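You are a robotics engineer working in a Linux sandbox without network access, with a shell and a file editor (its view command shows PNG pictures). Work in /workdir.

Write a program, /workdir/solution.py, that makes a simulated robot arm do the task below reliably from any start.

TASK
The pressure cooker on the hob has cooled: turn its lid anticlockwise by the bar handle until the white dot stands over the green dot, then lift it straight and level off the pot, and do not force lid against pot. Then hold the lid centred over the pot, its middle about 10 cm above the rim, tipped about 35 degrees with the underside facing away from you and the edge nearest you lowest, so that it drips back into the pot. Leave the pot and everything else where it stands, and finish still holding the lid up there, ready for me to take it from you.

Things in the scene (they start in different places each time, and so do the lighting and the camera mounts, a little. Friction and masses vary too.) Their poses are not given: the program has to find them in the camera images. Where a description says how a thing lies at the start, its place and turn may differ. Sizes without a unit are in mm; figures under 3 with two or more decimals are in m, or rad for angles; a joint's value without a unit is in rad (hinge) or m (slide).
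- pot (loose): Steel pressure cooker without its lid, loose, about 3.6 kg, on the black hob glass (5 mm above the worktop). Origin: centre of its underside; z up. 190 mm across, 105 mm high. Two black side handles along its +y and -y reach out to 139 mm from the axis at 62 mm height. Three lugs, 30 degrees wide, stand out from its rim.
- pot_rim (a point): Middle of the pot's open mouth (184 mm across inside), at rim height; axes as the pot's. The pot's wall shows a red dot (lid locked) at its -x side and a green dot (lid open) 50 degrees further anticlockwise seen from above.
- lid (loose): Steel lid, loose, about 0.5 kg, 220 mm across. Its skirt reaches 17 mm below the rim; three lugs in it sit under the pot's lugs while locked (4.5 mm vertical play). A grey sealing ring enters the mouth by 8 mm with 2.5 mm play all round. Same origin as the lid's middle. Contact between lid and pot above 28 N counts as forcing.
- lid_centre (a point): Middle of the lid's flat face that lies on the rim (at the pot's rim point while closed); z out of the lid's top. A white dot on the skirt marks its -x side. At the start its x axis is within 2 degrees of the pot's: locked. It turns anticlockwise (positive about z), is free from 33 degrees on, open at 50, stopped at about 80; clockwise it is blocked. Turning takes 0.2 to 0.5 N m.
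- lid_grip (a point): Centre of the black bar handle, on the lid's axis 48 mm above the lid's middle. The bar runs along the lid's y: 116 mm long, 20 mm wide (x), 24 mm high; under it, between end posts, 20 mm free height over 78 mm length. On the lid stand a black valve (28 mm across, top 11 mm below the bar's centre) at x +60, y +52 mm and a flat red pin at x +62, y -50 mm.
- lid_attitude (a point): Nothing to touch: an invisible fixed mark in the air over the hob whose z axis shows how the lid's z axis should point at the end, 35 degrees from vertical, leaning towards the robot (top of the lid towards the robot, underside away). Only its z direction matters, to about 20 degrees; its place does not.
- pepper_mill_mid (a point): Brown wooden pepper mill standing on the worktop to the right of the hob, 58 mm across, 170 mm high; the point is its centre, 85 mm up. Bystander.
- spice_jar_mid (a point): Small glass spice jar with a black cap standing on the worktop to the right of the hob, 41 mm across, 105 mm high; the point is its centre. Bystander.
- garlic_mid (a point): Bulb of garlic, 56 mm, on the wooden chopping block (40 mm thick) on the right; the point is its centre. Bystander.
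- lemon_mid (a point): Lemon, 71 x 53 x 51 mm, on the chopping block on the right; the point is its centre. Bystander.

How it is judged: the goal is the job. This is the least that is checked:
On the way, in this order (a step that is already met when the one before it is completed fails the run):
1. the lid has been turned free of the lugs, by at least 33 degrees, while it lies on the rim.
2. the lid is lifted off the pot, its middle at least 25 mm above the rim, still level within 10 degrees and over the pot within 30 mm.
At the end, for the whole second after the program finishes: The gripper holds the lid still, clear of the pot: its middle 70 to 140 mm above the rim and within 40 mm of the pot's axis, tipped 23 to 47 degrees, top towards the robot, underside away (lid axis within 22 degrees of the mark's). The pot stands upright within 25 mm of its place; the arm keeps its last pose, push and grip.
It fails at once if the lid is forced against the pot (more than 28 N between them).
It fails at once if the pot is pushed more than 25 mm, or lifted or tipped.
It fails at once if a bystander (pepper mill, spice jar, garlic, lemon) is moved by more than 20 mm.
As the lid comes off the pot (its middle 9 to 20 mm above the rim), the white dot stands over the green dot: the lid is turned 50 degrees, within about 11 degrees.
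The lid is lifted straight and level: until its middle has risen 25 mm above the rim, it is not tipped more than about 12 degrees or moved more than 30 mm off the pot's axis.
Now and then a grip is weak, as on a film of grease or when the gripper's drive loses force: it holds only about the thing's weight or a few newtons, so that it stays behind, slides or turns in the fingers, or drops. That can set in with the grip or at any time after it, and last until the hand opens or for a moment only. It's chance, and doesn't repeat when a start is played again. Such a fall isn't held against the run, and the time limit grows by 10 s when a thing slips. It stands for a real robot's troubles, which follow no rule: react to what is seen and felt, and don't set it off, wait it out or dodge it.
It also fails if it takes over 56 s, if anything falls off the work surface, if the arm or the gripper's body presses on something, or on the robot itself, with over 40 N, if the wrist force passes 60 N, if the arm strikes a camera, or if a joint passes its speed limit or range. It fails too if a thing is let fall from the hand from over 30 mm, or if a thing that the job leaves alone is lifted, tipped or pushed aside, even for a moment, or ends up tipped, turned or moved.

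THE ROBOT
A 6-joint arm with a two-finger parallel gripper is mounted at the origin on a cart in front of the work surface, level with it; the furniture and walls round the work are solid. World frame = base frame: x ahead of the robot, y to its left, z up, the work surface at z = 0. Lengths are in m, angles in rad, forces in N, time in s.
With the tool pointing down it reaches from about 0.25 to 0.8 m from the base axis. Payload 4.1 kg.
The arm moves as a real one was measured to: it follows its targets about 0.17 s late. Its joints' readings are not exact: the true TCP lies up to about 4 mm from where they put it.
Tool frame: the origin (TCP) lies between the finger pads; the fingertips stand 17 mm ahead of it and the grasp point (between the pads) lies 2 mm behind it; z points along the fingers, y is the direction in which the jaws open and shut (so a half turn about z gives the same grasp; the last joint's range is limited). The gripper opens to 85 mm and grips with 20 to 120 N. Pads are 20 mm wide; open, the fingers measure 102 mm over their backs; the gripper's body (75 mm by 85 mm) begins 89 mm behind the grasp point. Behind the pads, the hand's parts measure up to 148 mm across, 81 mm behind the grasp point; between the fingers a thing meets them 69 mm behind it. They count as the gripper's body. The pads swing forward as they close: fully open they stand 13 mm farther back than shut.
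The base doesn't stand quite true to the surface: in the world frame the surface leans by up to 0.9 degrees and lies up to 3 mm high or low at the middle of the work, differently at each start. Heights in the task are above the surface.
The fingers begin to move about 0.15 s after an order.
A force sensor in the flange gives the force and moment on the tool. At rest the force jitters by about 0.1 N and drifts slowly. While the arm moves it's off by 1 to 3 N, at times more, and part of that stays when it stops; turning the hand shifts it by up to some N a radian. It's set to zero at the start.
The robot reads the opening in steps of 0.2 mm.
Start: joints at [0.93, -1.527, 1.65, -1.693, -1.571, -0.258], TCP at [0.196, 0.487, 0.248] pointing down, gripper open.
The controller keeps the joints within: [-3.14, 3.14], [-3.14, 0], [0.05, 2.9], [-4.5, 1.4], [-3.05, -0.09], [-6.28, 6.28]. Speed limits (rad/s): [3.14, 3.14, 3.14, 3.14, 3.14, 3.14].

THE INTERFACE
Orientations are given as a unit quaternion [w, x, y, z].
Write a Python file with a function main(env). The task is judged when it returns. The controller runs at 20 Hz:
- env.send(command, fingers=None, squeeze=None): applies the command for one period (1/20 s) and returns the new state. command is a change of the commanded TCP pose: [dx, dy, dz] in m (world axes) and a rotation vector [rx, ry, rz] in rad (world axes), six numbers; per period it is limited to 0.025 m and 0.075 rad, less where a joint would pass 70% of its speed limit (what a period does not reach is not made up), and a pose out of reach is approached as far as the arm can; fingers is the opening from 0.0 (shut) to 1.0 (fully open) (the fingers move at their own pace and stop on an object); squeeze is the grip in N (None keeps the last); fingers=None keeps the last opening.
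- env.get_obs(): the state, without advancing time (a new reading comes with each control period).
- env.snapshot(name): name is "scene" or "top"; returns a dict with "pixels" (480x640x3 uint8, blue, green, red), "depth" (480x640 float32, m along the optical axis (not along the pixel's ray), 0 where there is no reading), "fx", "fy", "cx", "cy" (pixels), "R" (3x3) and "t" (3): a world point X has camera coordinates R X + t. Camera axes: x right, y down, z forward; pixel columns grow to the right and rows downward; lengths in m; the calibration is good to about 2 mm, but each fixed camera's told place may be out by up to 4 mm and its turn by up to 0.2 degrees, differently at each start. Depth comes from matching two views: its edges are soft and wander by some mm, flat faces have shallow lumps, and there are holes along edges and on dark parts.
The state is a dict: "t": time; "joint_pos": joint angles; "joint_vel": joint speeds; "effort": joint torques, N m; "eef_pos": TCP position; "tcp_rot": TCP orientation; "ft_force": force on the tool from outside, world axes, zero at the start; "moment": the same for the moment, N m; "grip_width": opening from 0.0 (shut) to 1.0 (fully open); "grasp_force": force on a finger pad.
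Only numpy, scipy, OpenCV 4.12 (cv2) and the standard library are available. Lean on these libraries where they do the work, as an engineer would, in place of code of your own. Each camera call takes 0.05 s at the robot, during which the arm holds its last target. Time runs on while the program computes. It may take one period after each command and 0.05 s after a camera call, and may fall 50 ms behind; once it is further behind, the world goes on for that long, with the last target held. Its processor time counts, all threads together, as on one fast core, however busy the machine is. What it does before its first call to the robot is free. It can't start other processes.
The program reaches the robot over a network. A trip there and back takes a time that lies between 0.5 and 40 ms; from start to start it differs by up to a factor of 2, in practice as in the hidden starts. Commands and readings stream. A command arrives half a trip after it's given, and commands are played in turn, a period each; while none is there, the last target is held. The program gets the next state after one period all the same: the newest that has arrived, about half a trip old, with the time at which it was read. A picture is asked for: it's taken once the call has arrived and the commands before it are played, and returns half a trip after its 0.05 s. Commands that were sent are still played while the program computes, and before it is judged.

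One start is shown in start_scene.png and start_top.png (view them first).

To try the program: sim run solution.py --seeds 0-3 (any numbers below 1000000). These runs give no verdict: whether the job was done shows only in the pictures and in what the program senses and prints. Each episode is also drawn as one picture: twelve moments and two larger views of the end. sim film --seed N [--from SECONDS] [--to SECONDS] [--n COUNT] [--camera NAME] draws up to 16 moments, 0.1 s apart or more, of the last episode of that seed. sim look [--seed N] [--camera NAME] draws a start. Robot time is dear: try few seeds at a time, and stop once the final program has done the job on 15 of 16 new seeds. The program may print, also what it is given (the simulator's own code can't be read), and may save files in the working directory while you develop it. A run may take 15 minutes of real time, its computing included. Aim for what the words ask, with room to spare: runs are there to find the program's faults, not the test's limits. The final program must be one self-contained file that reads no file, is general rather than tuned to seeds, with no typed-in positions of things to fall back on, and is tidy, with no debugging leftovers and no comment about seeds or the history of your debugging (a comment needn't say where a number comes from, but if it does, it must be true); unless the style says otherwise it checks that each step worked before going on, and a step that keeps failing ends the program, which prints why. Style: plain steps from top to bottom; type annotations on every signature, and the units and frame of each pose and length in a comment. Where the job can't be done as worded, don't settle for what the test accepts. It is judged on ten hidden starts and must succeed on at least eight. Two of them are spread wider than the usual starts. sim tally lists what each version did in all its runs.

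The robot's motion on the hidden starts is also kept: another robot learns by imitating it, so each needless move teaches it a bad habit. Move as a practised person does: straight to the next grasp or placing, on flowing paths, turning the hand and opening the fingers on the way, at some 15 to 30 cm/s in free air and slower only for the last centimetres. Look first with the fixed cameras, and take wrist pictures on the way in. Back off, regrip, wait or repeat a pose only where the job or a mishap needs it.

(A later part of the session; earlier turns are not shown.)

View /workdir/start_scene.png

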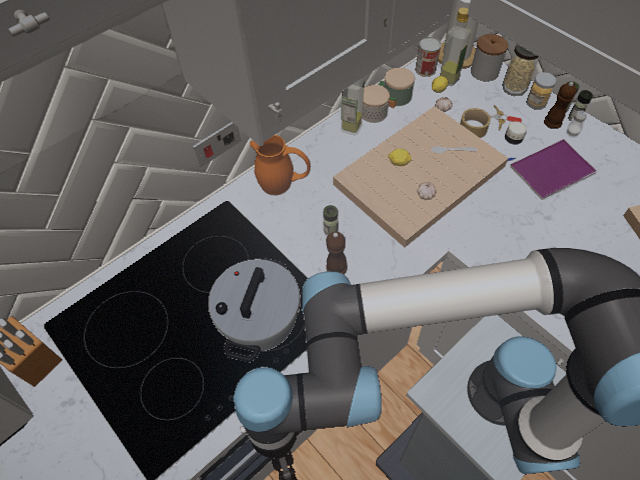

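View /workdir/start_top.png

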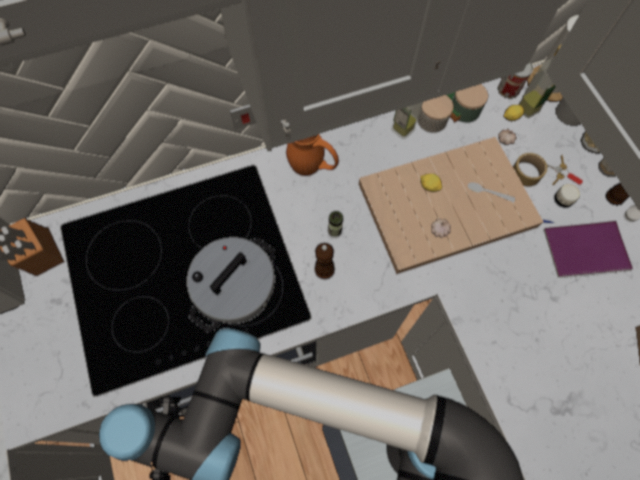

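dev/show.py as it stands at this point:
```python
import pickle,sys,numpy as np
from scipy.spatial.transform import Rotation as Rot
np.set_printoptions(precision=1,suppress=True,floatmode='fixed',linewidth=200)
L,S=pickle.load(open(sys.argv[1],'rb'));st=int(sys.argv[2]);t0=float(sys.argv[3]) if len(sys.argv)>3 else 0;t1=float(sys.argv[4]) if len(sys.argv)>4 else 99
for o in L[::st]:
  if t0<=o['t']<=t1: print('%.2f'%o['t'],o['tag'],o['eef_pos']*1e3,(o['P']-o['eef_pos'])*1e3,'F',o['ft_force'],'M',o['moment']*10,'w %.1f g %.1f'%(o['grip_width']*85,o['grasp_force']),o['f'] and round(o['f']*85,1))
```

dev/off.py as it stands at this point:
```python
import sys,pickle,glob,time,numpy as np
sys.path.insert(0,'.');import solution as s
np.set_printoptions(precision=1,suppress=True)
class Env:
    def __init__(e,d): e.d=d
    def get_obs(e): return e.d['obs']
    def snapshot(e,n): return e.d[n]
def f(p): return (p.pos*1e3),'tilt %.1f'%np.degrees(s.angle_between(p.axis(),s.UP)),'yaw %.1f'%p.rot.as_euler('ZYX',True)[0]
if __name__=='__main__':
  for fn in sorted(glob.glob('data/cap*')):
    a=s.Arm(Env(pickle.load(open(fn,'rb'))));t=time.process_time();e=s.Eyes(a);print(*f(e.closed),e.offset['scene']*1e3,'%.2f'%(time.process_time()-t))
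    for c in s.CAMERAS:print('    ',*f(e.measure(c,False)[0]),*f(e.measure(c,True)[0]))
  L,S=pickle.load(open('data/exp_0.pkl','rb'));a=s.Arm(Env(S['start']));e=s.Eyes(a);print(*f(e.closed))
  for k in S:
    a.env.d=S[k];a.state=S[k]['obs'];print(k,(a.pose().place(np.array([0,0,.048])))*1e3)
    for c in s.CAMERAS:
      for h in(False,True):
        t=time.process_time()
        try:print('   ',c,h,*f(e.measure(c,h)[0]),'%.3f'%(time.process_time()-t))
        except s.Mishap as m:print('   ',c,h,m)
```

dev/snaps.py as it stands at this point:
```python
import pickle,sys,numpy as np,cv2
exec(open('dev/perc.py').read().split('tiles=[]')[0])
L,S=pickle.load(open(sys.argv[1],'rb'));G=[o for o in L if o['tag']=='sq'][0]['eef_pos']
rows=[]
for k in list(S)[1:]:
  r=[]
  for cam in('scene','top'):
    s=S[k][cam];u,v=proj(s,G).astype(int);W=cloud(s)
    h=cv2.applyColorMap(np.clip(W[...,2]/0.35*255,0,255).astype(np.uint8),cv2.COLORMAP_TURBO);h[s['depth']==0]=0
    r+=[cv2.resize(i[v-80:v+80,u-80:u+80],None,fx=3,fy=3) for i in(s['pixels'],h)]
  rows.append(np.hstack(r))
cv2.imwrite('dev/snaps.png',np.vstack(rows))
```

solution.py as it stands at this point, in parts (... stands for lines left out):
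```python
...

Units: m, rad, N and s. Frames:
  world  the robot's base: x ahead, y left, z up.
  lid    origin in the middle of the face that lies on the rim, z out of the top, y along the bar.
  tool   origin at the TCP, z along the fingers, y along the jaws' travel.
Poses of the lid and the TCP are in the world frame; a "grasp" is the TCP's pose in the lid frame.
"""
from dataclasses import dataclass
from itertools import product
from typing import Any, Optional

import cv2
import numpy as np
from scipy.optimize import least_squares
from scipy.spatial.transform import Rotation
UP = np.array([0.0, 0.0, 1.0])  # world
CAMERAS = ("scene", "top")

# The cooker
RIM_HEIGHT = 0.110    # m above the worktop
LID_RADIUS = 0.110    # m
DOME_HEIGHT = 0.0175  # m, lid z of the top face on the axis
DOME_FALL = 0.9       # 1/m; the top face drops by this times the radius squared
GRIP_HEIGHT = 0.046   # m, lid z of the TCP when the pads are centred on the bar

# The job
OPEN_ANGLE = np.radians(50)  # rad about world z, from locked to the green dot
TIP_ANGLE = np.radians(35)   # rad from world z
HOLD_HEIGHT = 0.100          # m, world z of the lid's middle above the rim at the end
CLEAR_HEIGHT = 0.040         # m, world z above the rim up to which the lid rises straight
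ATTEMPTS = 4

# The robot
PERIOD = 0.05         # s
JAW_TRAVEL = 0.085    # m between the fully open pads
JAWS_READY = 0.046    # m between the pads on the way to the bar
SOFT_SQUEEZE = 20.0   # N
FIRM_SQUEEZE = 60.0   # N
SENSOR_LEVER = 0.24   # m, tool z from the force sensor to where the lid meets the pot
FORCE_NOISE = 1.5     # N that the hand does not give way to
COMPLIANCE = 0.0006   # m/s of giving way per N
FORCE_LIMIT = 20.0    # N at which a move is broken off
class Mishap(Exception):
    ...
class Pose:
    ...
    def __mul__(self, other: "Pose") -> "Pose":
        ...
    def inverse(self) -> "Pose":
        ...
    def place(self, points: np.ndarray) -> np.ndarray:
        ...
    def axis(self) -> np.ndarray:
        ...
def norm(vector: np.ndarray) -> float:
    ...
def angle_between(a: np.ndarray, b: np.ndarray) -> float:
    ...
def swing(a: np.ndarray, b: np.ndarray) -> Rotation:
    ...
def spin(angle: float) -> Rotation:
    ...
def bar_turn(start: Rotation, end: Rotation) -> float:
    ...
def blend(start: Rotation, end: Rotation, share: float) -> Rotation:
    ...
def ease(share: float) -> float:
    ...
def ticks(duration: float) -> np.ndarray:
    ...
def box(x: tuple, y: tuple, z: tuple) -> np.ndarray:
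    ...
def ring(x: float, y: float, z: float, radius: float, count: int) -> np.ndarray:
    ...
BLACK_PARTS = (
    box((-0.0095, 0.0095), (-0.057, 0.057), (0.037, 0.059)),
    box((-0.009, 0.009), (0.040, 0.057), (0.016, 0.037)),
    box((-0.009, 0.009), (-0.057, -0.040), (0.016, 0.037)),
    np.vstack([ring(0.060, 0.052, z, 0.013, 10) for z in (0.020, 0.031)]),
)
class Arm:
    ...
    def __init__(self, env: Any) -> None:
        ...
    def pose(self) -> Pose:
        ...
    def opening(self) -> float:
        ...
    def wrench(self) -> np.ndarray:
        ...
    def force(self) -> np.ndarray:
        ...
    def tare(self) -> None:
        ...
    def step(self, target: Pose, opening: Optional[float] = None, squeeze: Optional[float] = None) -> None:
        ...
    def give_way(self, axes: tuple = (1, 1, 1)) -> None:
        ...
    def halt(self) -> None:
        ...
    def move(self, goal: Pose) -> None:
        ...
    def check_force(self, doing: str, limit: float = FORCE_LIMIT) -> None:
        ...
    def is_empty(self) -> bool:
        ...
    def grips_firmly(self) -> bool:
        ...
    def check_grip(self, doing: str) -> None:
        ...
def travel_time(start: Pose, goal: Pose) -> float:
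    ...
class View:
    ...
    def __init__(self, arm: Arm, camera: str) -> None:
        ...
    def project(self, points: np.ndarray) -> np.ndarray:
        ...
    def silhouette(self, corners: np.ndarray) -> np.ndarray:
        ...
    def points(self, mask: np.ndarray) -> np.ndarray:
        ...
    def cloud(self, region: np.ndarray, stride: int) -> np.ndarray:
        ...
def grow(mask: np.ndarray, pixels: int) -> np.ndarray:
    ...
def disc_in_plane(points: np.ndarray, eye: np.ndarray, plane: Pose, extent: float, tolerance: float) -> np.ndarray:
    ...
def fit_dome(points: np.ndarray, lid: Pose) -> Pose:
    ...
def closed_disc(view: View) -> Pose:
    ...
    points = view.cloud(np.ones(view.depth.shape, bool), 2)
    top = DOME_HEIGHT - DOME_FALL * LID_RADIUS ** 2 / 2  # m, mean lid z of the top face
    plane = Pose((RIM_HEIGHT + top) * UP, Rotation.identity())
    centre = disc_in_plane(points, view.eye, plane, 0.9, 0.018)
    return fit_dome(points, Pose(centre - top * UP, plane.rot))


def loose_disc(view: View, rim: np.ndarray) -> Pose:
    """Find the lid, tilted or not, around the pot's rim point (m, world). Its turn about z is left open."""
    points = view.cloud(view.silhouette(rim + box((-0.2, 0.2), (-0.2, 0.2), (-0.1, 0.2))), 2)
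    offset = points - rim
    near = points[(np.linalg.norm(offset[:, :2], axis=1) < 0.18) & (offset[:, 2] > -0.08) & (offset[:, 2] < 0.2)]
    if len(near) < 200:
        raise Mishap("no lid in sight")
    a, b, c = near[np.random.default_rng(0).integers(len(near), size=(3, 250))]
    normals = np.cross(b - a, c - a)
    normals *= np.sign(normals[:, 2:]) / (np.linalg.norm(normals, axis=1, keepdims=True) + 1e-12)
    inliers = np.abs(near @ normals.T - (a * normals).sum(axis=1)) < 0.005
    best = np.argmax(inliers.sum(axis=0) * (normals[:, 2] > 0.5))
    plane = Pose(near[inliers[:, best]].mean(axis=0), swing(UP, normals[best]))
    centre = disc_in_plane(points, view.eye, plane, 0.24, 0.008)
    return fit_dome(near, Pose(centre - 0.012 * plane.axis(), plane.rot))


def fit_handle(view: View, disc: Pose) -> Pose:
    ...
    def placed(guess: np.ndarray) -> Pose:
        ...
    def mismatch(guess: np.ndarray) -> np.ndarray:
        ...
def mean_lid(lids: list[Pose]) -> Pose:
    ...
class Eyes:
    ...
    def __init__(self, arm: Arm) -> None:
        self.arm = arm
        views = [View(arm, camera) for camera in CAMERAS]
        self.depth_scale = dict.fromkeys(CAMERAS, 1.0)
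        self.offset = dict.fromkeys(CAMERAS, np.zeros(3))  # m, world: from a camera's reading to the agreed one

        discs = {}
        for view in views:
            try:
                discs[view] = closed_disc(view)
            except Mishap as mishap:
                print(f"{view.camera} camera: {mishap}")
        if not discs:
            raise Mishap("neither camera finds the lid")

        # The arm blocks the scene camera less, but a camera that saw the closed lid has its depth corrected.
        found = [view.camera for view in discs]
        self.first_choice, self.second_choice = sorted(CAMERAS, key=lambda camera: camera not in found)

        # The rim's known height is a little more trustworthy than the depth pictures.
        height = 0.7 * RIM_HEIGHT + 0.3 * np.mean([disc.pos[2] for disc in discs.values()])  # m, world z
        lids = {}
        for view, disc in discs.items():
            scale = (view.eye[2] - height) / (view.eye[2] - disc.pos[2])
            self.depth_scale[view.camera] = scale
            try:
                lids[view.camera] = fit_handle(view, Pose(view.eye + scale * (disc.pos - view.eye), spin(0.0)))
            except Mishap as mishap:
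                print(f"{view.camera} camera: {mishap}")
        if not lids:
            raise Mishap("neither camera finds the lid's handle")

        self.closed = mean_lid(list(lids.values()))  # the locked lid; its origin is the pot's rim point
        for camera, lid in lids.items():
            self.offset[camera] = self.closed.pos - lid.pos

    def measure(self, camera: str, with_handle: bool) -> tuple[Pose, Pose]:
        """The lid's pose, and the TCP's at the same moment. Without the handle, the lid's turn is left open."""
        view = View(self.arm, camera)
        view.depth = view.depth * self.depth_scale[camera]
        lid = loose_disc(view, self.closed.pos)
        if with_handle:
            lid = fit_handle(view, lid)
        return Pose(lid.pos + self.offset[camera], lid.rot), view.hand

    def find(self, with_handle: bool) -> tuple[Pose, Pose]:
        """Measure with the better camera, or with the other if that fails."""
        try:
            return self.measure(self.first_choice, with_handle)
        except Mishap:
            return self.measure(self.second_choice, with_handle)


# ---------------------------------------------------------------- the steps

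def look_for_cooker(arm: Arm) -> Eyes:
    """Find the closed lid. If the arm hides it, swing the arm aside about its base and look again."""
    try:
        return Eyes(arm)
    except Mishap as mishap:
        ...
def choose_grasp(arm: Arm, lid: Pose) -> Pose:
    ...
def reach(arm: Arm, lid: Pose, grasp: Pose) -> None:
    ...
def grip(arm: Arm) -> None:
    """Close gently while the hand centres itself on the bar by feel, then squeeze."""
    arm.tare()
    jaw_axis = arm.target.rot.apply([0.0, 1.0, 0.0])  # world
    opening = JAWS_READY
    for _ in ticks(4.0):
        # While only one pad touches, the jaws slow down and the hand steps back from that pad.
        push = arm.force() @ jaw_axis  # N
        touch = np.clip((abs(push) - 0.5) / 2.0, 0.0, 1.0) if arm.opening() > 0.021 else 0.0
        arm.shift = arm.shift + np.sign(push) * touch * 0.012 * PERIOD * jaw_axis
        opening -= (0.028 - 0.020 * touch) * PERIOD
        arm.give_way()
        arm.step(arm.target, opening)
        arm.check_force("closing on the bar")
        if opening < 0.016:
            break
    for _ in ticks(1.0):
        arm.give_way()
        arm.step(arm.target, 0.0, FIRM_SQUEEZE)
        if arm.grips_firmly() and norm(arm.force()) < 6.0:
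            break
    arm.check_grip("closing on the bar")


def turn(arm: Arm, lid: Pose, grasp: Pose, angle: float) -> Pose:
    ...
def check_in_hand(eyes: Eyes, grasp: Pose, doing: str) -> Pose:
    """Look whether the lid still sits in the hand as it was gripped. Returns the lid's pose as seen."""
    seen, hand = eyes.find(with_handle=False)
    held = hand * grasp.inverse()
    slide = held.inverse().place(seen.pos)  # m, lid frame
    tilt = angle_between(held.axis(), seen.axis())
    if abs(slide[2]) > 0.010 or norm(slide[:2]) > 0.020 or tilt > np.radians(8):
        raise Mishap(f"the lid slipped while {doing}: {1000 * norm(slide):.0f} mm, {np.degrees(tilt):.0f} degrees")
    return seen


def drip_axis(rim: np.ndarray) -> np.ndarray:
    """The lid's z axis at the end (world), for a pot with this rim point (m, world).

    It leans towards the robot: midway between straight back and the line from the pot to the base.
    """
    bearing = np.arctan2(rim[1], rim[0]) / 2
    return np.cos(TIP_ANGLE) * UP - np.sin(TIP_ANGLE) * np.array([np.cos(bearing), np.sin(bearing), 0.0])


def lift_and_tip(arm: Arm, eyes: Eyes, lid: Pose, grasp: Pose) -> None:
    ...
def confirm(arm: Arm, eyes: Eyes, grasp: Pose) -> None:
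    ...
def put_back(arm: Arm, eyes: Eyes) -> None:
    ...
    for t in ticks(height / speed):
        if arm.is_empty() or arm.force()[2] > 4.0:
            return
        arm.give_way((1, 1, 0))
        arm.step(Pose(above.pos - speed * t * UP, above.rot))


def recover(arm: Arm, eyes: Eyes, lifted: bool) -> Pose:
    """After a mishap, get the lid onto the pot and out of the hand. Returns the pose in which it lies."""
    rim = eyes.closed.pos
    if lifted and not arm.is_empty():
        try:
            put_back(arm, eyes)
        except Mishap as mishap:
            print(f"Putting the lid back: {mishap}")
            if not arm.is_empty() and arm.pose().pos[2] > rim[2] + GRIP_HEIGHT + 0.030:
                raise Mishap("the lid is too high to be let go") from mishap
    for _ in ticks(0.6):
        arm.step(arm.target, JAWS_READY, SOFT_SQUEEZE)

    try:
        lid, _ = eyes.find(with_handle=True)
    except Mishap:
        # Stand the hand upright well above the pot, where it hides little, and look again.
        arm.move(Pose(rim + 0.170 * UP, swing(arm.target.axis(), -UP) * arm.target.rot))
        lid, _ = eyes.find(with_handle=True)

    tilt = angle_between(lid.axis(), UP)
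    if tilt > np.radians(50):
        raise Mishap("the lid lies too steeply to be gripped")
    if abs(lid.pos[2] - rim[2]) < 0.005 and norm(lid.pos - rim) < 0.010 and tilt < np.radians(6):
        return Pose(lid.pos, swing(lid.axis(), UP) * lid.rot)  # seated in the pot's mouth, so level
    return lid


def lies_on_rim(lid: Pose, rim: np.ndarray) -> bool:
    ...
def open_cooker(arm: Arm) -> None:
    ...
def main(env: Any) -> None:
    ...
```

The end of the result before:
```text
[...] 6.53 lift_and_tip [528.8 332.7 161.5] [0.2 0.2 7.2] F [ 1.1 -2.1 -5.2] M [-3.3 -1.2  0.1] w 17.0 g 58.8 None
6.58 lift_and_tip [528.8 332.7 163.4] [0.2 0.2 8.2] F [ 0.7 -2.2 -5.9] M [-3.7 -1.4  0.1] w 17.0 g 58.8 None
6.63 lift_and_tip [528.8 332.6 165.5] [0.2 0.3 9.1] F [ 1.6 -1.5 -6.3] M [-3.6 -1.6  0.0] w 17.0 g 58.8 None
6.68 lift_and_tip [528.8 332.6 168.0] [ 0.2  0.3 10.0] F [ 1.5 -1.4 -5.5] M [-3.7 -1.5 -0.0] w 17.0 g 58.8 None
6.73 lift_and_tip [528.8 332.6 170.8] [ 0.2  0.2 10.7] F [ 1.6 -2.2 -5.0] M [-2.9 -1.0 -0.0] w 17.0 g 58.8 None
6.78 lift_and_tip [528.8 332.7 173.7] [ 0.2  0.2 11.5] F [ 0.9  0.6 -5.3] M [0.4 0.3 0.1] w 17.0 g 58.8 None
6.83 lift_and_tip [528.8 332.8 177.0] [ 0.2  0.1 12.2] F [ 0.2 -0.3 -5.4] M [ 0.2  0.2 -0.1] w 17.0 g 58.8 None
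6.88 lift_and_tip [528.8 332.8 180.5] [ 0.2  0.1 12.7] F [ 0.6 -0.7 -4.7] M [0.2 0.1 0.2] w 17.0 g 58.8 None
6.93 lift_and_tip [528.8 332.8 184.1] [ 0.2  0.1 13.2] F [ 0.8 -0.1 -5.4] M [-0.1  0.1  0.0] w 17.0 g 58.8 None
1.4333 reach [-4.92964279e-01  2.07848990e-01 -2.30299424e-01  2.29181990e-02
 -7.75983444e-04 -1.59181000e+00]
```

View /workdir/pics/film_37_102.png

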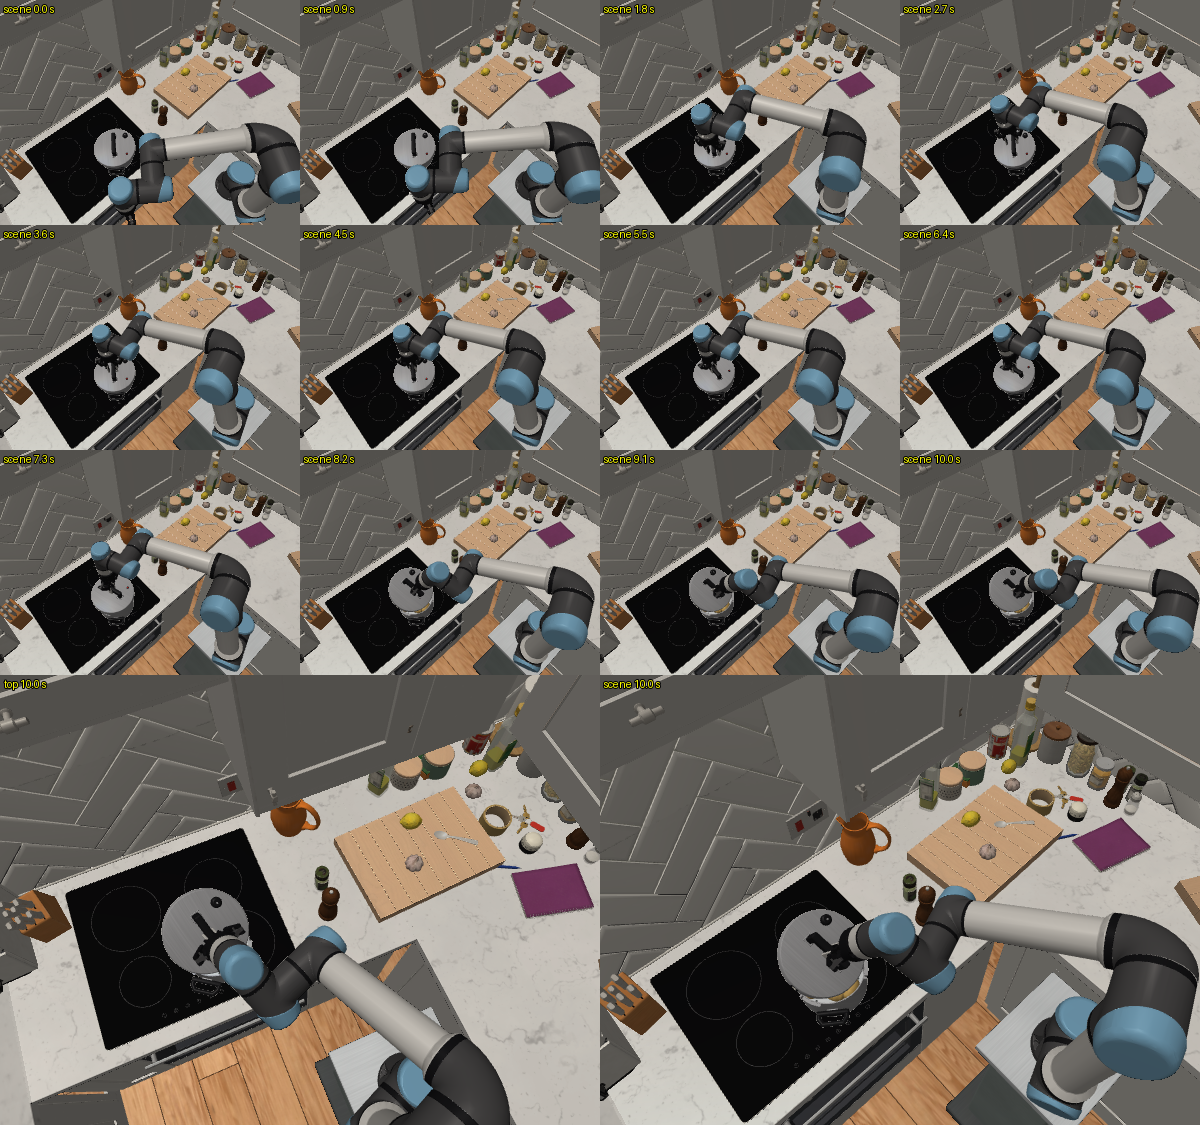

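```bash
cd /workdir; python3 - <<'E'
s=open('solution.py').read()
a=s.index('    opening = JAWS_READY\n    for _ in ticks(4.0)');b=s.index('        arm.give_way()\n        arm.step(arm.target, opening)')
s=s[:a]+'''    opening = JAWS_READY
    to_centre = 0.0  # m along the jaw axis, from the hand's target to the bar's middle
    for _ in ticks(4.0):
        # A pad that touches before the other shows where the bar is.
        push = arm.force() @ jaw_axis  # N
        slack = (arm.opening() - BAR_WIDTH) / 2  # m
        if abs(push) > 0.5 and slack > 0.0003:
            to_centre = (arm.pose().pos - arm.target.pos) @ jaw_axis + np.sign(push) * slack
        sidestep = np.clip(to_centre, -0.030 * PERIOD, 0.030 * PERIOD)  # m
        arm.shift = arm.shift + sidestep * jaw_axis
        to_centre -= sidestep
        opening -= (0.022 if abs(push) < 2.0 else 0.008) * PERIOD
'''+s[b:]
s=s.replace('''GRIP_HEIGHT = 0.046 ''','''BAR_WIDTH = 0.020     # m, lid x
GRIP_HEIGHT = 0.046 ''').replace('JAWS_READY = 0.046 ','JAWS_READY = 0.044 ')
open('solution.py','w').write(s)
E
python3 dev/mk.py log; python3 dev/mk.py a 'OFF=np.array([.004,0.0,0])';  sim run dev/log.py --seeds 102,105,11 | grep -v drawn; sim run dev/a.py --seeds 102| grep -v drawn; python3 dev/show.py $(ls -t data/run_* | head -1) 1 3.3 4.8 | cut -c1-160; sim tally | tail -3
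```

```text
seed 102: ran (10.36 s, 0.09 s of it while the program computed)
  peaks (forces smoothed over 0.04 s; joint_speed as a share of its limit): {'wrist_N': 5.85, 'joint_speed': 0.51}
  printed:
       lid [531. 336. 109.] -125.0 [4.  0.7 0. ]
       coming off the pot [-5.3 -2.8 -6.7] 3.7
       being tipped [ 1.7  1.8 -2.6] 2.1
    Holding the lid 98 mm above the rim and 3 mm off the pot's axis, tipped 33 degrees.
       data/run_25_5032.pkl {'reach': 2.3, 'grip': 2.2, 'turn': 7.6, 'lift_and_tip': 6.8}
seed 105: ran (10.44 s, 0.08 s of it while the program computed)
  peaks (forces smoothed over 0.04 s; joint_speed as a share of its limit): {'wrist_N': 6.16, 'joint_speed': 0.47}
  printed:
       lid [555. 371. 111.] 51.0 [1.  0.9 0. ]
       coming off the pot [ 1.7  6.1 -2. ] 1.2
       being tipped [3.2 3.4 2.3] 2.0
    Holding the lid 99 mm above the rim and 6 mm off the pot's axis, tipped 36 degrees.
       data/run_24_5255.pkl {'reach': 6.1, 'grip': 6.2, 'turn': 13.4, 'lift_and_tip': 13.9}
seed 11: ran (10.34 s, 0.08 s of it while the program computed)
  peaks (forces smoothed over 0.04 s; joint_speed as a share of its limit): {'wrist_N': 4.44, 'joint_speed': 0.32}
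  printed:
       lid [494. 280. 109.] -25.0 [-0.6 -1.   0. ]
       coming off the pot [-3.2  5.1 -1.9] 0.7
       being tipped [ 2.6 -0.1  0.9] 1.3
    Holding the lid 101 mm above the rim and 1 mm off the pot's axis, tipped 34 degrees.
       data/run_23_4747.pkl {'reach': 2.8, 'grip': 2.0, 'turn': 3.8, 'lift_and_tip': 6.0}
3 run
seed 102: ran (10.35 s, 0.08 s of it while the program computed)
  peaks (forces smoothed over 0.04 s; joint_speed as a share of its limit): {'wrist_N': 5.51, 'joint_speed': 0.51}
  printed:
       lid [531. 336. 109.] -125.0 [4.  0.7 0. ]
       coming off the pot [-1.3 -4.  -2.4] 0.4
       being tipped [-0.3  1.5  0.4] 1.0
    Holding the lid 100 mm above the rim and 1 mm off the pot's axis, tipped 34 degrees.
       data/run_26_5029.pkl {'reach': 2.4, 'grip': 3.0, 'turn': 5.3, 'lift_and_tip': 6.9}
1 run
3.34 grip [528.6 332.9 155.4] [-0.0 -0.0 -0.1] F [ 0.4 -0.4  0.4] M [-0.1  0.0 -0.1] w 41.8 g 0.0 38.5
3.39 grip [528.6 332.9 155.3] [ 0.0  0.0 -0.1] F [ 0.5 -0.2  0.3] M [-0.2  0.0  0.0] w 40.7 g 0.0 37.4
3.44 grip [528.6 332.9 155.3] [-0.0  0.0 -0.0] F [ 0.5 -0.5  0.5] M [0.1 0.2 0.1] w 39.6 g 0.0 36.3
3.49 grip [528.6 332.9 155.2] [ 0.0  0.0 -0.0] F [ 0.5 -0.5  0.6] M [ 0.1  0.1 -0.0] w 38.5 g 0.0 35.2
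3.54 grip [528.6 332.9 155.2] [-0.0  0.0  0.0] F [ 0.7 -0.5  0.7] M [ 0.2 -0.0 -0.0] w 37.4 g 0.0 34.1
3.59 grip [528.6 332.9 155.2] [-0.0  0.0 -0.0] F [ 0.5 -0.4  0.3] M [-0.0  0.1 -0.0] w 36.3 g 0.0 33.0
3.64 grip [528.6 332.9 155.2] [-0.0  0.0  0.0] F [ 0.6 -0.2  0.5] M [-0.1  0.1 -0.1] w 35.2 g 0.0 31.9
3.69 grip [528.6 332.9 155.2] [-0.0  0.0  0.0] F [ 0.5 -0.4  0.7] M [-0.0  0.1 -0.1] w 34.1 g 0.0 30.8
3.74 grip [528.6 332.9 155.2] [-0.0  0.0 -0.0] F [ 0.7 -0.3  0.5] M [ 0.1  0.0 -0.1] w 33.0 g 0.0 29.7
3.79 grip [528.6 332.9 155.2] [-0.0 -0.0  0.0] F [ 0.5 -0.2  0.5] M [-0.2  0.0 -0.1] w 31.8 g 0.0 28.6
3.84 grip [528.6 332.9 155.2] [-0.0  0.0 -0.0] F [ 0.7 -0.5  0.7] M [-0.1 -0.0 -0.0] w 30.9 g 0.0 27.5
3.89 grip [528.6 332.9 155.2] [-0.0 -0.0 -0.0] F [ 0.6 -0.5  0.3] M [-0.1  0.0  0.1] w 29.8 g 0.0 26.4
3.94 grip [528.6 332.9 155.2] [-0.0 -0.0  0.0] F [ 0.5 -0.3  0.5] M [-0.0 -0.3  0.3] w 28.7 g 0.0 25.3
3.99 grip [528.6 332.9 155.2] [-0.0 -0.0  0.0] F [ 0.3 -0.4  0.4] M [-0.1 -0.1  0.1] w 27.6 g 0.0 24.2
4.04 grip [528.6 332.9 155.2] [ 0.0 -0.0 -0.0] F [ 0.3 -0.5  0.3] M [ 0.1 -0.0  0.0] w 26.5 g 0.0 23.1
4.09 grip [528.6 332.9 155.2] [-0.0  0.0  0.0] F [ 0.4 -0.3  0.7] M [ 0.1 -0.1  0.0] w 25.4 g 0.0 22.0
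4.14 grip [528.6 332.9 155.2] [-0.0 -0.0 -0.0] F [ 0.3 -0.4  0.3] M [-0.1  0.1  0.1] w 24.3 g 0.0 20.9
4.19 grip [528.6 332.9 155.2] [-0.0  0.0 -0.0] F [ 0.7 -0.4  0.4] M [-0.0  0.2 -0.1] w 23.1 g 0.0 19.8
4.24 grip [528.6 332.9 155.2] [-0.0  0.0  0.0] F [ 0.5 -0.5  0.4] M [-0.0  0.0 -0.2] w 22.0 g 0.0 18.7
4.29 grip [528.6 332.9 155.2] [-0.0  0.0  0.0] F [ 0.5 -0.3  0.5] M [-0.1 -0.1 -0.2] w 20.9 g 0.0 17.6
4.34 grip [528.6 332.9 155.2] [-0.0  0.0 -0.0] F [ 0.2 -1.1  1.0] M [-1.5  1.6 -0.4] w 19.8 g 3.1 16.5
4.39 grip [528.6 332.9 155.3] [-0.0  0.0 -0.1] F [ 0.3 -1.0  1.2] M [-0.8  1.1 -0.1] w 19.1 g 17.8 15.4
4.44 grip [528.6 332.9 155.4] [-0.1  0.0 -0.2] F [ 0.3 -1.3  2.6] M [-1.3  2.0 -0.2] w 18.3 g 34.0 0.0
4.49 turn [528.7 332.9 155.5] [-0.1 -0.0 -0.3] F [-0.1 -1.7  3.6] M [-1.9  3.3 -0.2] w 17.6 g 50.1 None
4.54 turn [528.7 332.9 155.6] [-0.1 -0.0 -0.3] F [-0.3 -1.7  4.5] M [-1.9  3.2 -0.2] w 17.0 g 59.5 None
4.59 turn [528.7 332.9 155.6] [-0.2 -0.0 -0.2] F [ 0.0 -1.0  3.9] M [-1.3  2.5 -0.6] w 17.0 g 59.5 None
4.64 turn [528.7 332.9 155.6] [-0.2 -0.1 -0.2] F [ 0.5 -1.3  3.2] M [-0.8  1.6 -1.4] w 17.0 g 59.5 None
4.69 turn [528.7 332.9 155.6] [-0.2 -0.0 -0.1] F [ 0.8 -0.9  2.5] M [ 0.0  0.3 -1.6] w 17.0 g 59.4 None
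4.74 turn [528.7 332.9 155.6] [-0.2 -0.0 -0.1] F [ 1.0 -0.5  2.2] M [-0.0  0.1 -1.4] w 17.0 g 59.4 None
4.79 turn [528.6 332.9 155.6] [-0.1 -0.0 -0.1] F [ 0.8 -0.3  1.1] M [ 0.2 -0.0 -1.4] w 17.0 g 59.3 None
version 16, dev/log.py: 3 runs, on seeds 11,102,105; peak wrist force 6 N, highest fall 0 mm, largest shift of a thing to be left alone 0 mm
version 17, dev/a.py: 1 runs, on seeds 102; peak wrist force 6 N, highest fall 0 mm, largest shift of a thing to be left alone 0 mm
The program as it stands hasn't run.
```

```bash
cd /workdir; python3 - <<'E'
s=open('solution.py').read()
a=s.index('    seen, hand = eyes.find(with_handle=False)\n    held');b=s.index('def drip_axis')
s=s[:a]+'''    for _ in range(2):  # depth is noisy, so a slip has to show in two pictures
        seen, hand = eyes.find(with_handle=False)
        held = hand * grasp.inverse()
        slide = held.inverse().place(seen.pos)  # m, lid frame
        tilt = angle_between(held.axis(), seen.axis())
        if abs(slide[2]) < 0.010 and norm(slide[:2]) < 0.020 and tilt < np.radians(8):
            return seen
    raise Mishap(f"the lid slipped while {doing}: {1000 * norm(slide):.0f} mm, {np.degrees(tilt):.0f} degrees")


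'''+s[b:]
open('solution.py','w').write(s)
E
python3 dev/mk.py a "OFF=np.array([-.005,0.0,0]);DROP=('lift_and_tip',2.3,0.4,30)"; sim run dev/a.py --seeds 102| grep -v drawn; sim run solution.py --seeds 200-207 | grep -v drawn
```

```text
seed 102: ran (12.15 s, 0.07 s of it while the program computed)
  peaks (forces smoothed over 0.04 s; joint_speed as a share of its limit): {'wrist_N': 5.77, 'joint_speed': 0.51}
  printed:
       lid [531. 336. 109.] -125.0 [4.  0.7 0. ]
       coming off the pot [-1.9 -3.2 -2.8] 0.6
    Attempt 1, at 8.6 s: grip failed while lifting the lid: 0 N, 23 mm
    Giving up: no lid in sight
       data/run_27_5282.pkl {'reach': 2.5, 'grip': 2.9, 'turn': 7.4, 'lift_and_tip': 6.7, 'put_back': 2.4, 'recover': 2.6, 'move': 2.0}
1 run
seed 200: ran (10.44 s, 0.08 s of it while the program computed)
  peaks (forces smoothed over 0.04 s; joint_speed as a share of its limit): {'wrist_N': 4.51, 'joint_speed': 0.48}
  printed:
    Holding the lid 102 mm above the rim and 4 mm off the pot's axis, tipped 36 degrees.
seed 201: ran (10.73 s, 0.07 s of it while the program computed)
  peaks (forces smoothed over 0.04 s; joint_speed as a share of its limit): {'wrist_N': 6.26, 'joint_speed': 0.35}
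  printed:
    Holding the lid 99 mm above the rim and 6 mm off the pot's axis, tipped 35 degrees.
seed 202: ran (10.13 s, 0.07 s of it while the program computed)
  peaks (forces smoothed over 0.04 s; joint_speed as a share of its limit): {'wrist_N': 5.01, 'joint_speed': 0.34}
  printed:
    Holding the lid 100 mm above the rim and 2 mm off the pot's axis, tipped 33 degrees.
seed 203: ran (10.39 s, 0.08 s of it while the program computed)
  peaks (forces smoothed over 0.04 s; joint_speed as a share of its limit): {'wrist_N': 5.16, 'joint_speed': 0.35}
  printed:
    Holding the lid 101 mm above the rim and 2 mm off the pot's axis, tipped 33 degrees.
seed 204: ran (10.28 s, 0.07 s of it while the program computed)
  peaks (forces smoothed over 0.04 s; joint_speed as a share of its limit): {'wrist_N': 5.68, 'joint_speed': 0.35}
  printed:
    Holding the lid 99 mm above the rim and 2 mm off the pot's axis, tipped 35 degrees.
seed 205: ran (10.38 s, 0.07 s of it while the program computed)
  peaks (forces smoothed over 0.04 s; joint_speed as a share of its limit): {'wrist_N': 6.06, 'joint_speed': 0.34}
  printed:
    Holding the lid 104 mm above the rim and 3 mm off the pot's axis, tipped 34 degrees.
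seed 206: ran (10.29 s, 0.08 s of it while the program computed)
  peaks (forces smoothed over 0.04 s; joint_speed as a share of its limit): {'wrist_N': 5.2, 'joint_speed': 0.35}
  printed:
    Holding the lid 101 mm above the rim and 2 mm off the pot's axis, tipped 34 degrees.
seed 207: ran (10.34 s, 0.08 s of it while the program computed)
  peaks (forces smoothed over 0.04 s; joint_speed as a share of its limit): {'wrist_N': 6.97, 'joint_speed': 0.34}
  printed:
    Holding the lid 99 mm above the rim and 4 mm off the pot's axis, tipped 35 degrees.
8 run
```

```bash
cd /workdir; sim film --seed 102 --from 8.4 --to 11.4 --n 16 --camera scene; python3 - <<'E'
import pickle,numpy as np,cv2
exec(open('dev/perc.py').read().split('tiles=[]')[0])
L,S=pickle.load(open('data/run_27_5282.pkl','rb'));print(list(S));G=np.array([.531,.336,.11])
T=[]
for k in list(S)[3:-2]:
    s=S[k];u,v=proj(s,G).astype(int);W=cloud(s)
    h=cv2.applyColorMap(np.clip(W[...,2]/0.35*255,0,255).astype(np.uint8),cv2.COLORMAP_TURBO);h[s['depth']==0]=0
    t=np.vstack([cv2.resize(i[v-110:v+110,u-110:u+110],None,fx=1.5,fy=1.5) for i in(s['pixels'],h)]);cv2.putText(t,k,(5,15),0,.5,(0,255,255));T.append(t)
cv2.imwrite('dev/snaps.png',np.hstack(T))
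E
```

View /workdir/dev/snaps.png

```text
picture: /workdir/pics/part_1_102.png
['0.05scene', '0.11top', '7.08scene', '8.63scene', '9.79scene', '9.84top', '10.49scene', '10.55top', '10.80scene', '10.85top']
```

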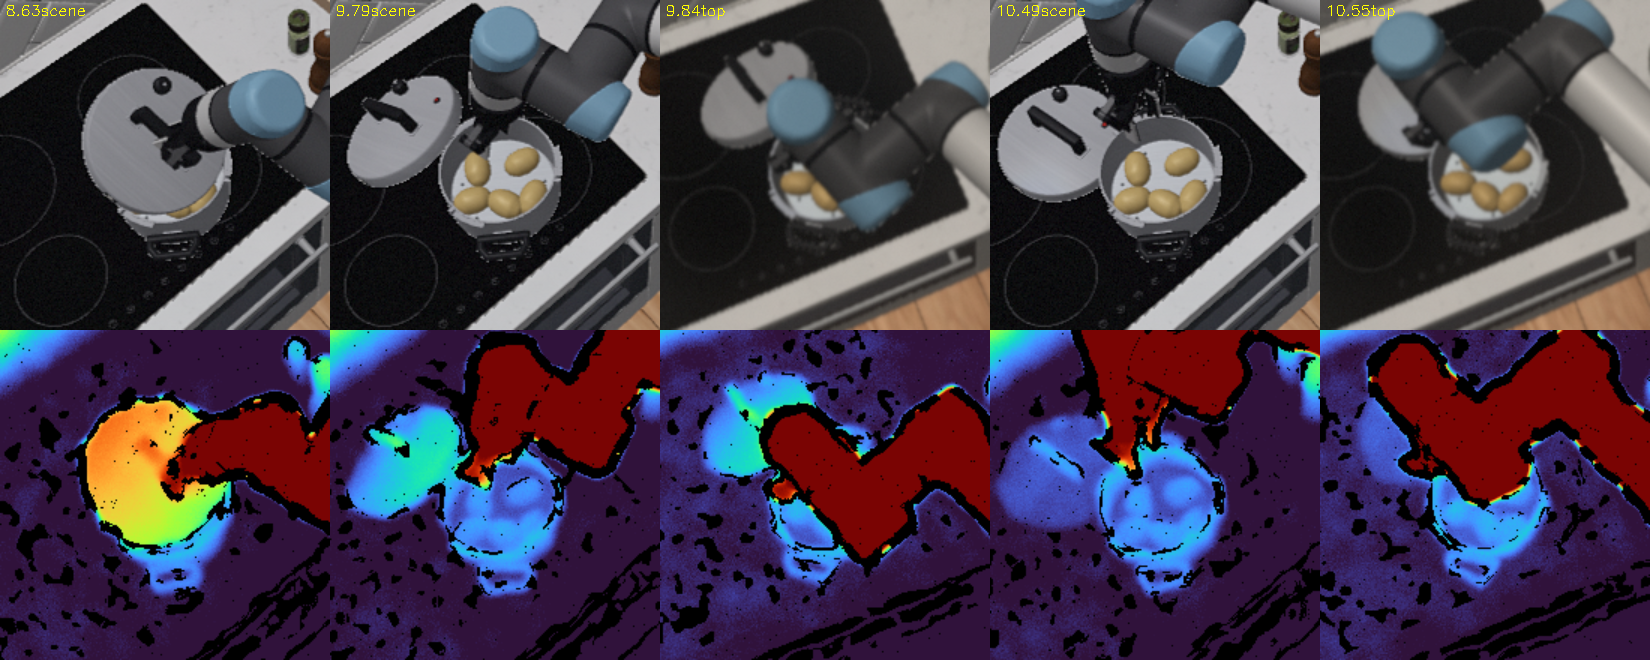

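```bash
cd /workdir; python3 - <<'E'
s=open('solution.py').read()
def rep(a,b):
    global s
    assert s.count(a)==1,a
    s=s.replace(a,b)
rep('''def loose_disc(view: View, rim: np.ndarray) -> Pose:
    """Find the lid, tilted or not, around the pot's rim point (m, world). Its turn about z is left open."""
    points = view.cloud(view.silhouette(rim + box((-0.2, 0.2), (-0.2, 0.2), (-0.1, 0.2))), 2)
    offset = points - rim
    near = points[(np.linalg.norm(offset[:, :2], axis=1) < 0.18) & (offset[:, 2] > -0.08) & (offset[:, 2] < 0.2)]
''','''def loose_disc(view: View, place: np.ndarray) -> Pose:
    """Find the lid, tilted or not, around a place at rim height (m, world). Its turn about z is left open."""
    points = view.cloud(view.silhouette(place + box((-0.2, 0.2), (-0.2, 0.2), (-0.1, 0.2))), 2)
    offset = points - place
    near = points[(np.linalg.norm(offset[:, :2], axis=1) < 0.18) & (offset[:, 2] > -0.09) & (offset[:, 2] < 0.2)]
''')
a=s.index('    def measure(');b=s.index('# ---------------------------------------------------------------- the steps')
s=s[:a]+'''    def find(self, with_handle: bool, beside_pot: bool = False) -> tuple[Pose, Pose]:
        """The lid's pose, and the TCP's at the same moment. Without the handle, the lid's turn is left open."""
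        rim = self.closed.pos
        places = [rim, *ring(*rim, 0.22, 8)] if beside_pot else [rim]  # m, world
        for camera in self.cameras:
            view = View(self.arm, camera)
            view.depth = view.depth * self.depth_scale[camera]
            for place in places:
                with suppress(Mishap):
                    lid = loose_disc(view, place)
                    if with_handle:
                        lid = fit_handle(view, lid)
                    return Pose(lid.pos + self.offset[camera], lid.rot), view.hand
        raise Mishap("neither camera finds the lid")


'''+s[b:]
rep('self.first_choice, self.second_choice = sorted','self.cameras = sorted')
rep('from dataclasses','from contextlib import suppress\nfrom dataclasses')
a=s.index('    try:\n        lid, _ = eyes.find(with_handle=True)');b=s.index('    tilt = angle_between(lid.axis(), UP)\n    if tilt > np.radians(50)')
s=s[:a]+'    lid = find_at_rest(arm, eyes)\n'+s[b:]
rep('''    if tilt > np.radians(50):
        raise Mishap("the lid lies too steeply to be gripped")
''','''    if tilt > np.radians(50) or norm(lid.pos[:2]) > MAX_REACH:
        raise Mishap("the lid lies too steeply or too far away to be gripped")
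''')
rep('''JAW_TRAVEL = ''','''MAX_REACH = 0.85      # m from the base axis at which a fallen lid is still picked up
JAW_TRAVEL = ''')
rep('''def recover(''','''def find_at_rest(arm: Arm, eyes: Eyes) -> Pose:
    """Look for the loose lid, on the pot or beside it, until two looks agree on where it lies."""
    rim = eyes.closed.pos
    last = None
    misses = 0
    for _ in range(10):
        try:
            lid, _ = eyes.find(with_handle=True, beside_pot=True)
        except Mishap:
            lid = None
            misses += 1
        if lid and last and norm(lid.pos - last.pos) < 0.004 and angle_between(lid.axis(), last.axis()) < 0.06:
            return mean_lid([last, lid])
        last = lid
        if lid is None and misses == 2:
            # Draw the hand up and back towards the base, where it hides another part of the hob.
            lookout = rim + 0.170 * UP - 0.170 * np.r_[rim[:2], 0.0] / norm(rim[:2])  # m, world
            arm.move(Pose(np.r_[arm.target.pos[:2], lookout[2]], arm.target.rot))
            arm.move(Pose(lookout, swing(arm.target.axis(), -UP) * arm.target.rot))
        for _ in ticks(0.2):
            arm.step(arm.target)
    raise Mishap("the lid is not to be found at rest")


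def recover(''')
rep('''get the lid onto the pot and out of the hand. Returns the pose in which it lies.''','''put the lid down if it is still held, and let go. Returns the pose in which it lies.''')
open('solution.py','w').write(s)
E
cat > dev/off2.py <<'E'
import sys;sys.path.insert(0,'dev')
from off import *
L,S=pickle.load(open('data/run_27_5282.pkl','rb'));k=list(S)
a=s.Arm(Env(dict(scene=S[k[0]],top=S[k[1]],obs=S[k[0]]['obs'])));e=s.Eyes(a)
for i in(4,6,8):
  for cams in(['scene'],['top']):
    a.env.d=dict(scene=S[k[i]],top=S[k[i+1]],obs=S[k[i]]['obs']);a.state=a.env.d['obs'];e.cameras=cams;t=time.process_time()
    try:print(k[i],cams,*f(e.find(True,True)[0]),time.process_time()-t)
    except s.Mishap as m:print(k[i],cams,m,time.process_time()-t)
E
OMP_NUM_THREADS=1 python3 dev/off2.py; python3 dev/mk.py a "OFF=np.array([-.005,0.0,0]);DROP=('lift_and_tip',2.3,0.4,30)"; sim run dev/a.py --seeds 102,14,15
```

```text
9.79scene ['scene'] [717.  405.9  74.9] tilt 26.1 yaw -72.7 0.040020115999999994
9.79scene ['top'] [716.2 406.7  74.2] tilt 24.9 yaw -72.3 0.02892131100000006
10.49scene ['scene'] [727.1 415.1  24. ] tilt 3.5 yaw -76.4 0.09046325399999999
10.49scene ['top'] neither camera finds the lid 0.10180270899999999
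10.80scene ['scene'] [726.3 414.3  24.2] tilt 2.4 yaw -76.4 0.063597935
10.80scene ['top'] neither camera finds the lid 0.034066502999999915
seed 102: ran (12.06 s, 0.23 s of it while the program computed)
  peaks (forces smoothed over 0.04 s; joint_speed as a share of its limit): {'wrist_N': 5.59, 'joint_speed': 0.51}
  printed:
       lid [531. 336. 109.] -125.0 [4.  0.7 0. ]
       coming off the pot [-4.4 -2.9 -1.4] 0.9
    Attempt 1, at 8.6 s: grip failed while lifting the lid: 0 N, 23 mm
    Giving up: the lid lies too steeply or too far away to be gripped
       data/run_28_5205.pkl {'reach': 2.4, 'grip': 2.7, 'turn': 7.0, 'lift_and_tip': 6.9, 'put_back': 2.0, 'recover': 2.5, 'find_at_rest': 0.8}
seed 14: ran (20.1 s, 0.07 s of it while the program computed)
  peaks (forces smoothed over 0.04 s; joint_speed as a share of its limit): {'wrist_N': 42.85, 'joint_speed': 0.54}
  printed:
       lid [624. 284. 109.] -70.0 [-1.4  0.7  0. ]
    Attempt 1, at 3.5 s: 52 N on the hand while reaching for the bar
       coming off the pot [-7.7  2.2 -1.2] 0.9
    Attempt 2, at 11.1 s: grip failed while lifting the lid: 0 N, 23 mm
       coming off the pot [-7.   1.9 -3.2] 1.4
       being tipped [ 4.8 -3.8 -1.2] 0.8
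    Holding the lid 99 mm above the rim and 6 mm off the pot's axis, tipped 35 degrees.
       data/run_30_5996.pkl {'reach': 52.3, 'halt': 11.2, 'recover': 1.9, 'find_at_rest': 1.5, 'grip': 3.2, 'turn': 4.3, 'lift_and_tip': 6.1, 'put_back': 2.3}
seed 15: ran (11.76 s, 0.08 s of it while the program computed)
  peaks (forces smoothed over 0.04 s; joint_speed as a share of its limit): {'wrist_N': 5.78, 'joint_speed': 0.53}
  printed:
       lid [535. 428. 111.] 84.0 [2.3 1.5 0. ]
       coming off the pot [ 3.8  3.7 -2.3] 0.6
    Attempt 1, at 8.4 s: grip failed while lifting the lid: 0 N, 23 mm
    Giving up: the lid lies too steeply or too far away to be gripped
       data/run_29_5257.pkl {'reach': 4.6, 'grip': 5.4, 'turn': 6.6, 'lift_and_tip': 6.5, 'put_back': 3.8, 'recover': 3.4, 'find_at_rest': 1.5}
seed 14 drawn, picture: /workdir/pics/film_54_14.png
seed 15 drawn, picture: /workdir/pics/film_54_15.png
seed 102 drawn, picture: /workdir/pics/film_54_102.png
3 run
```

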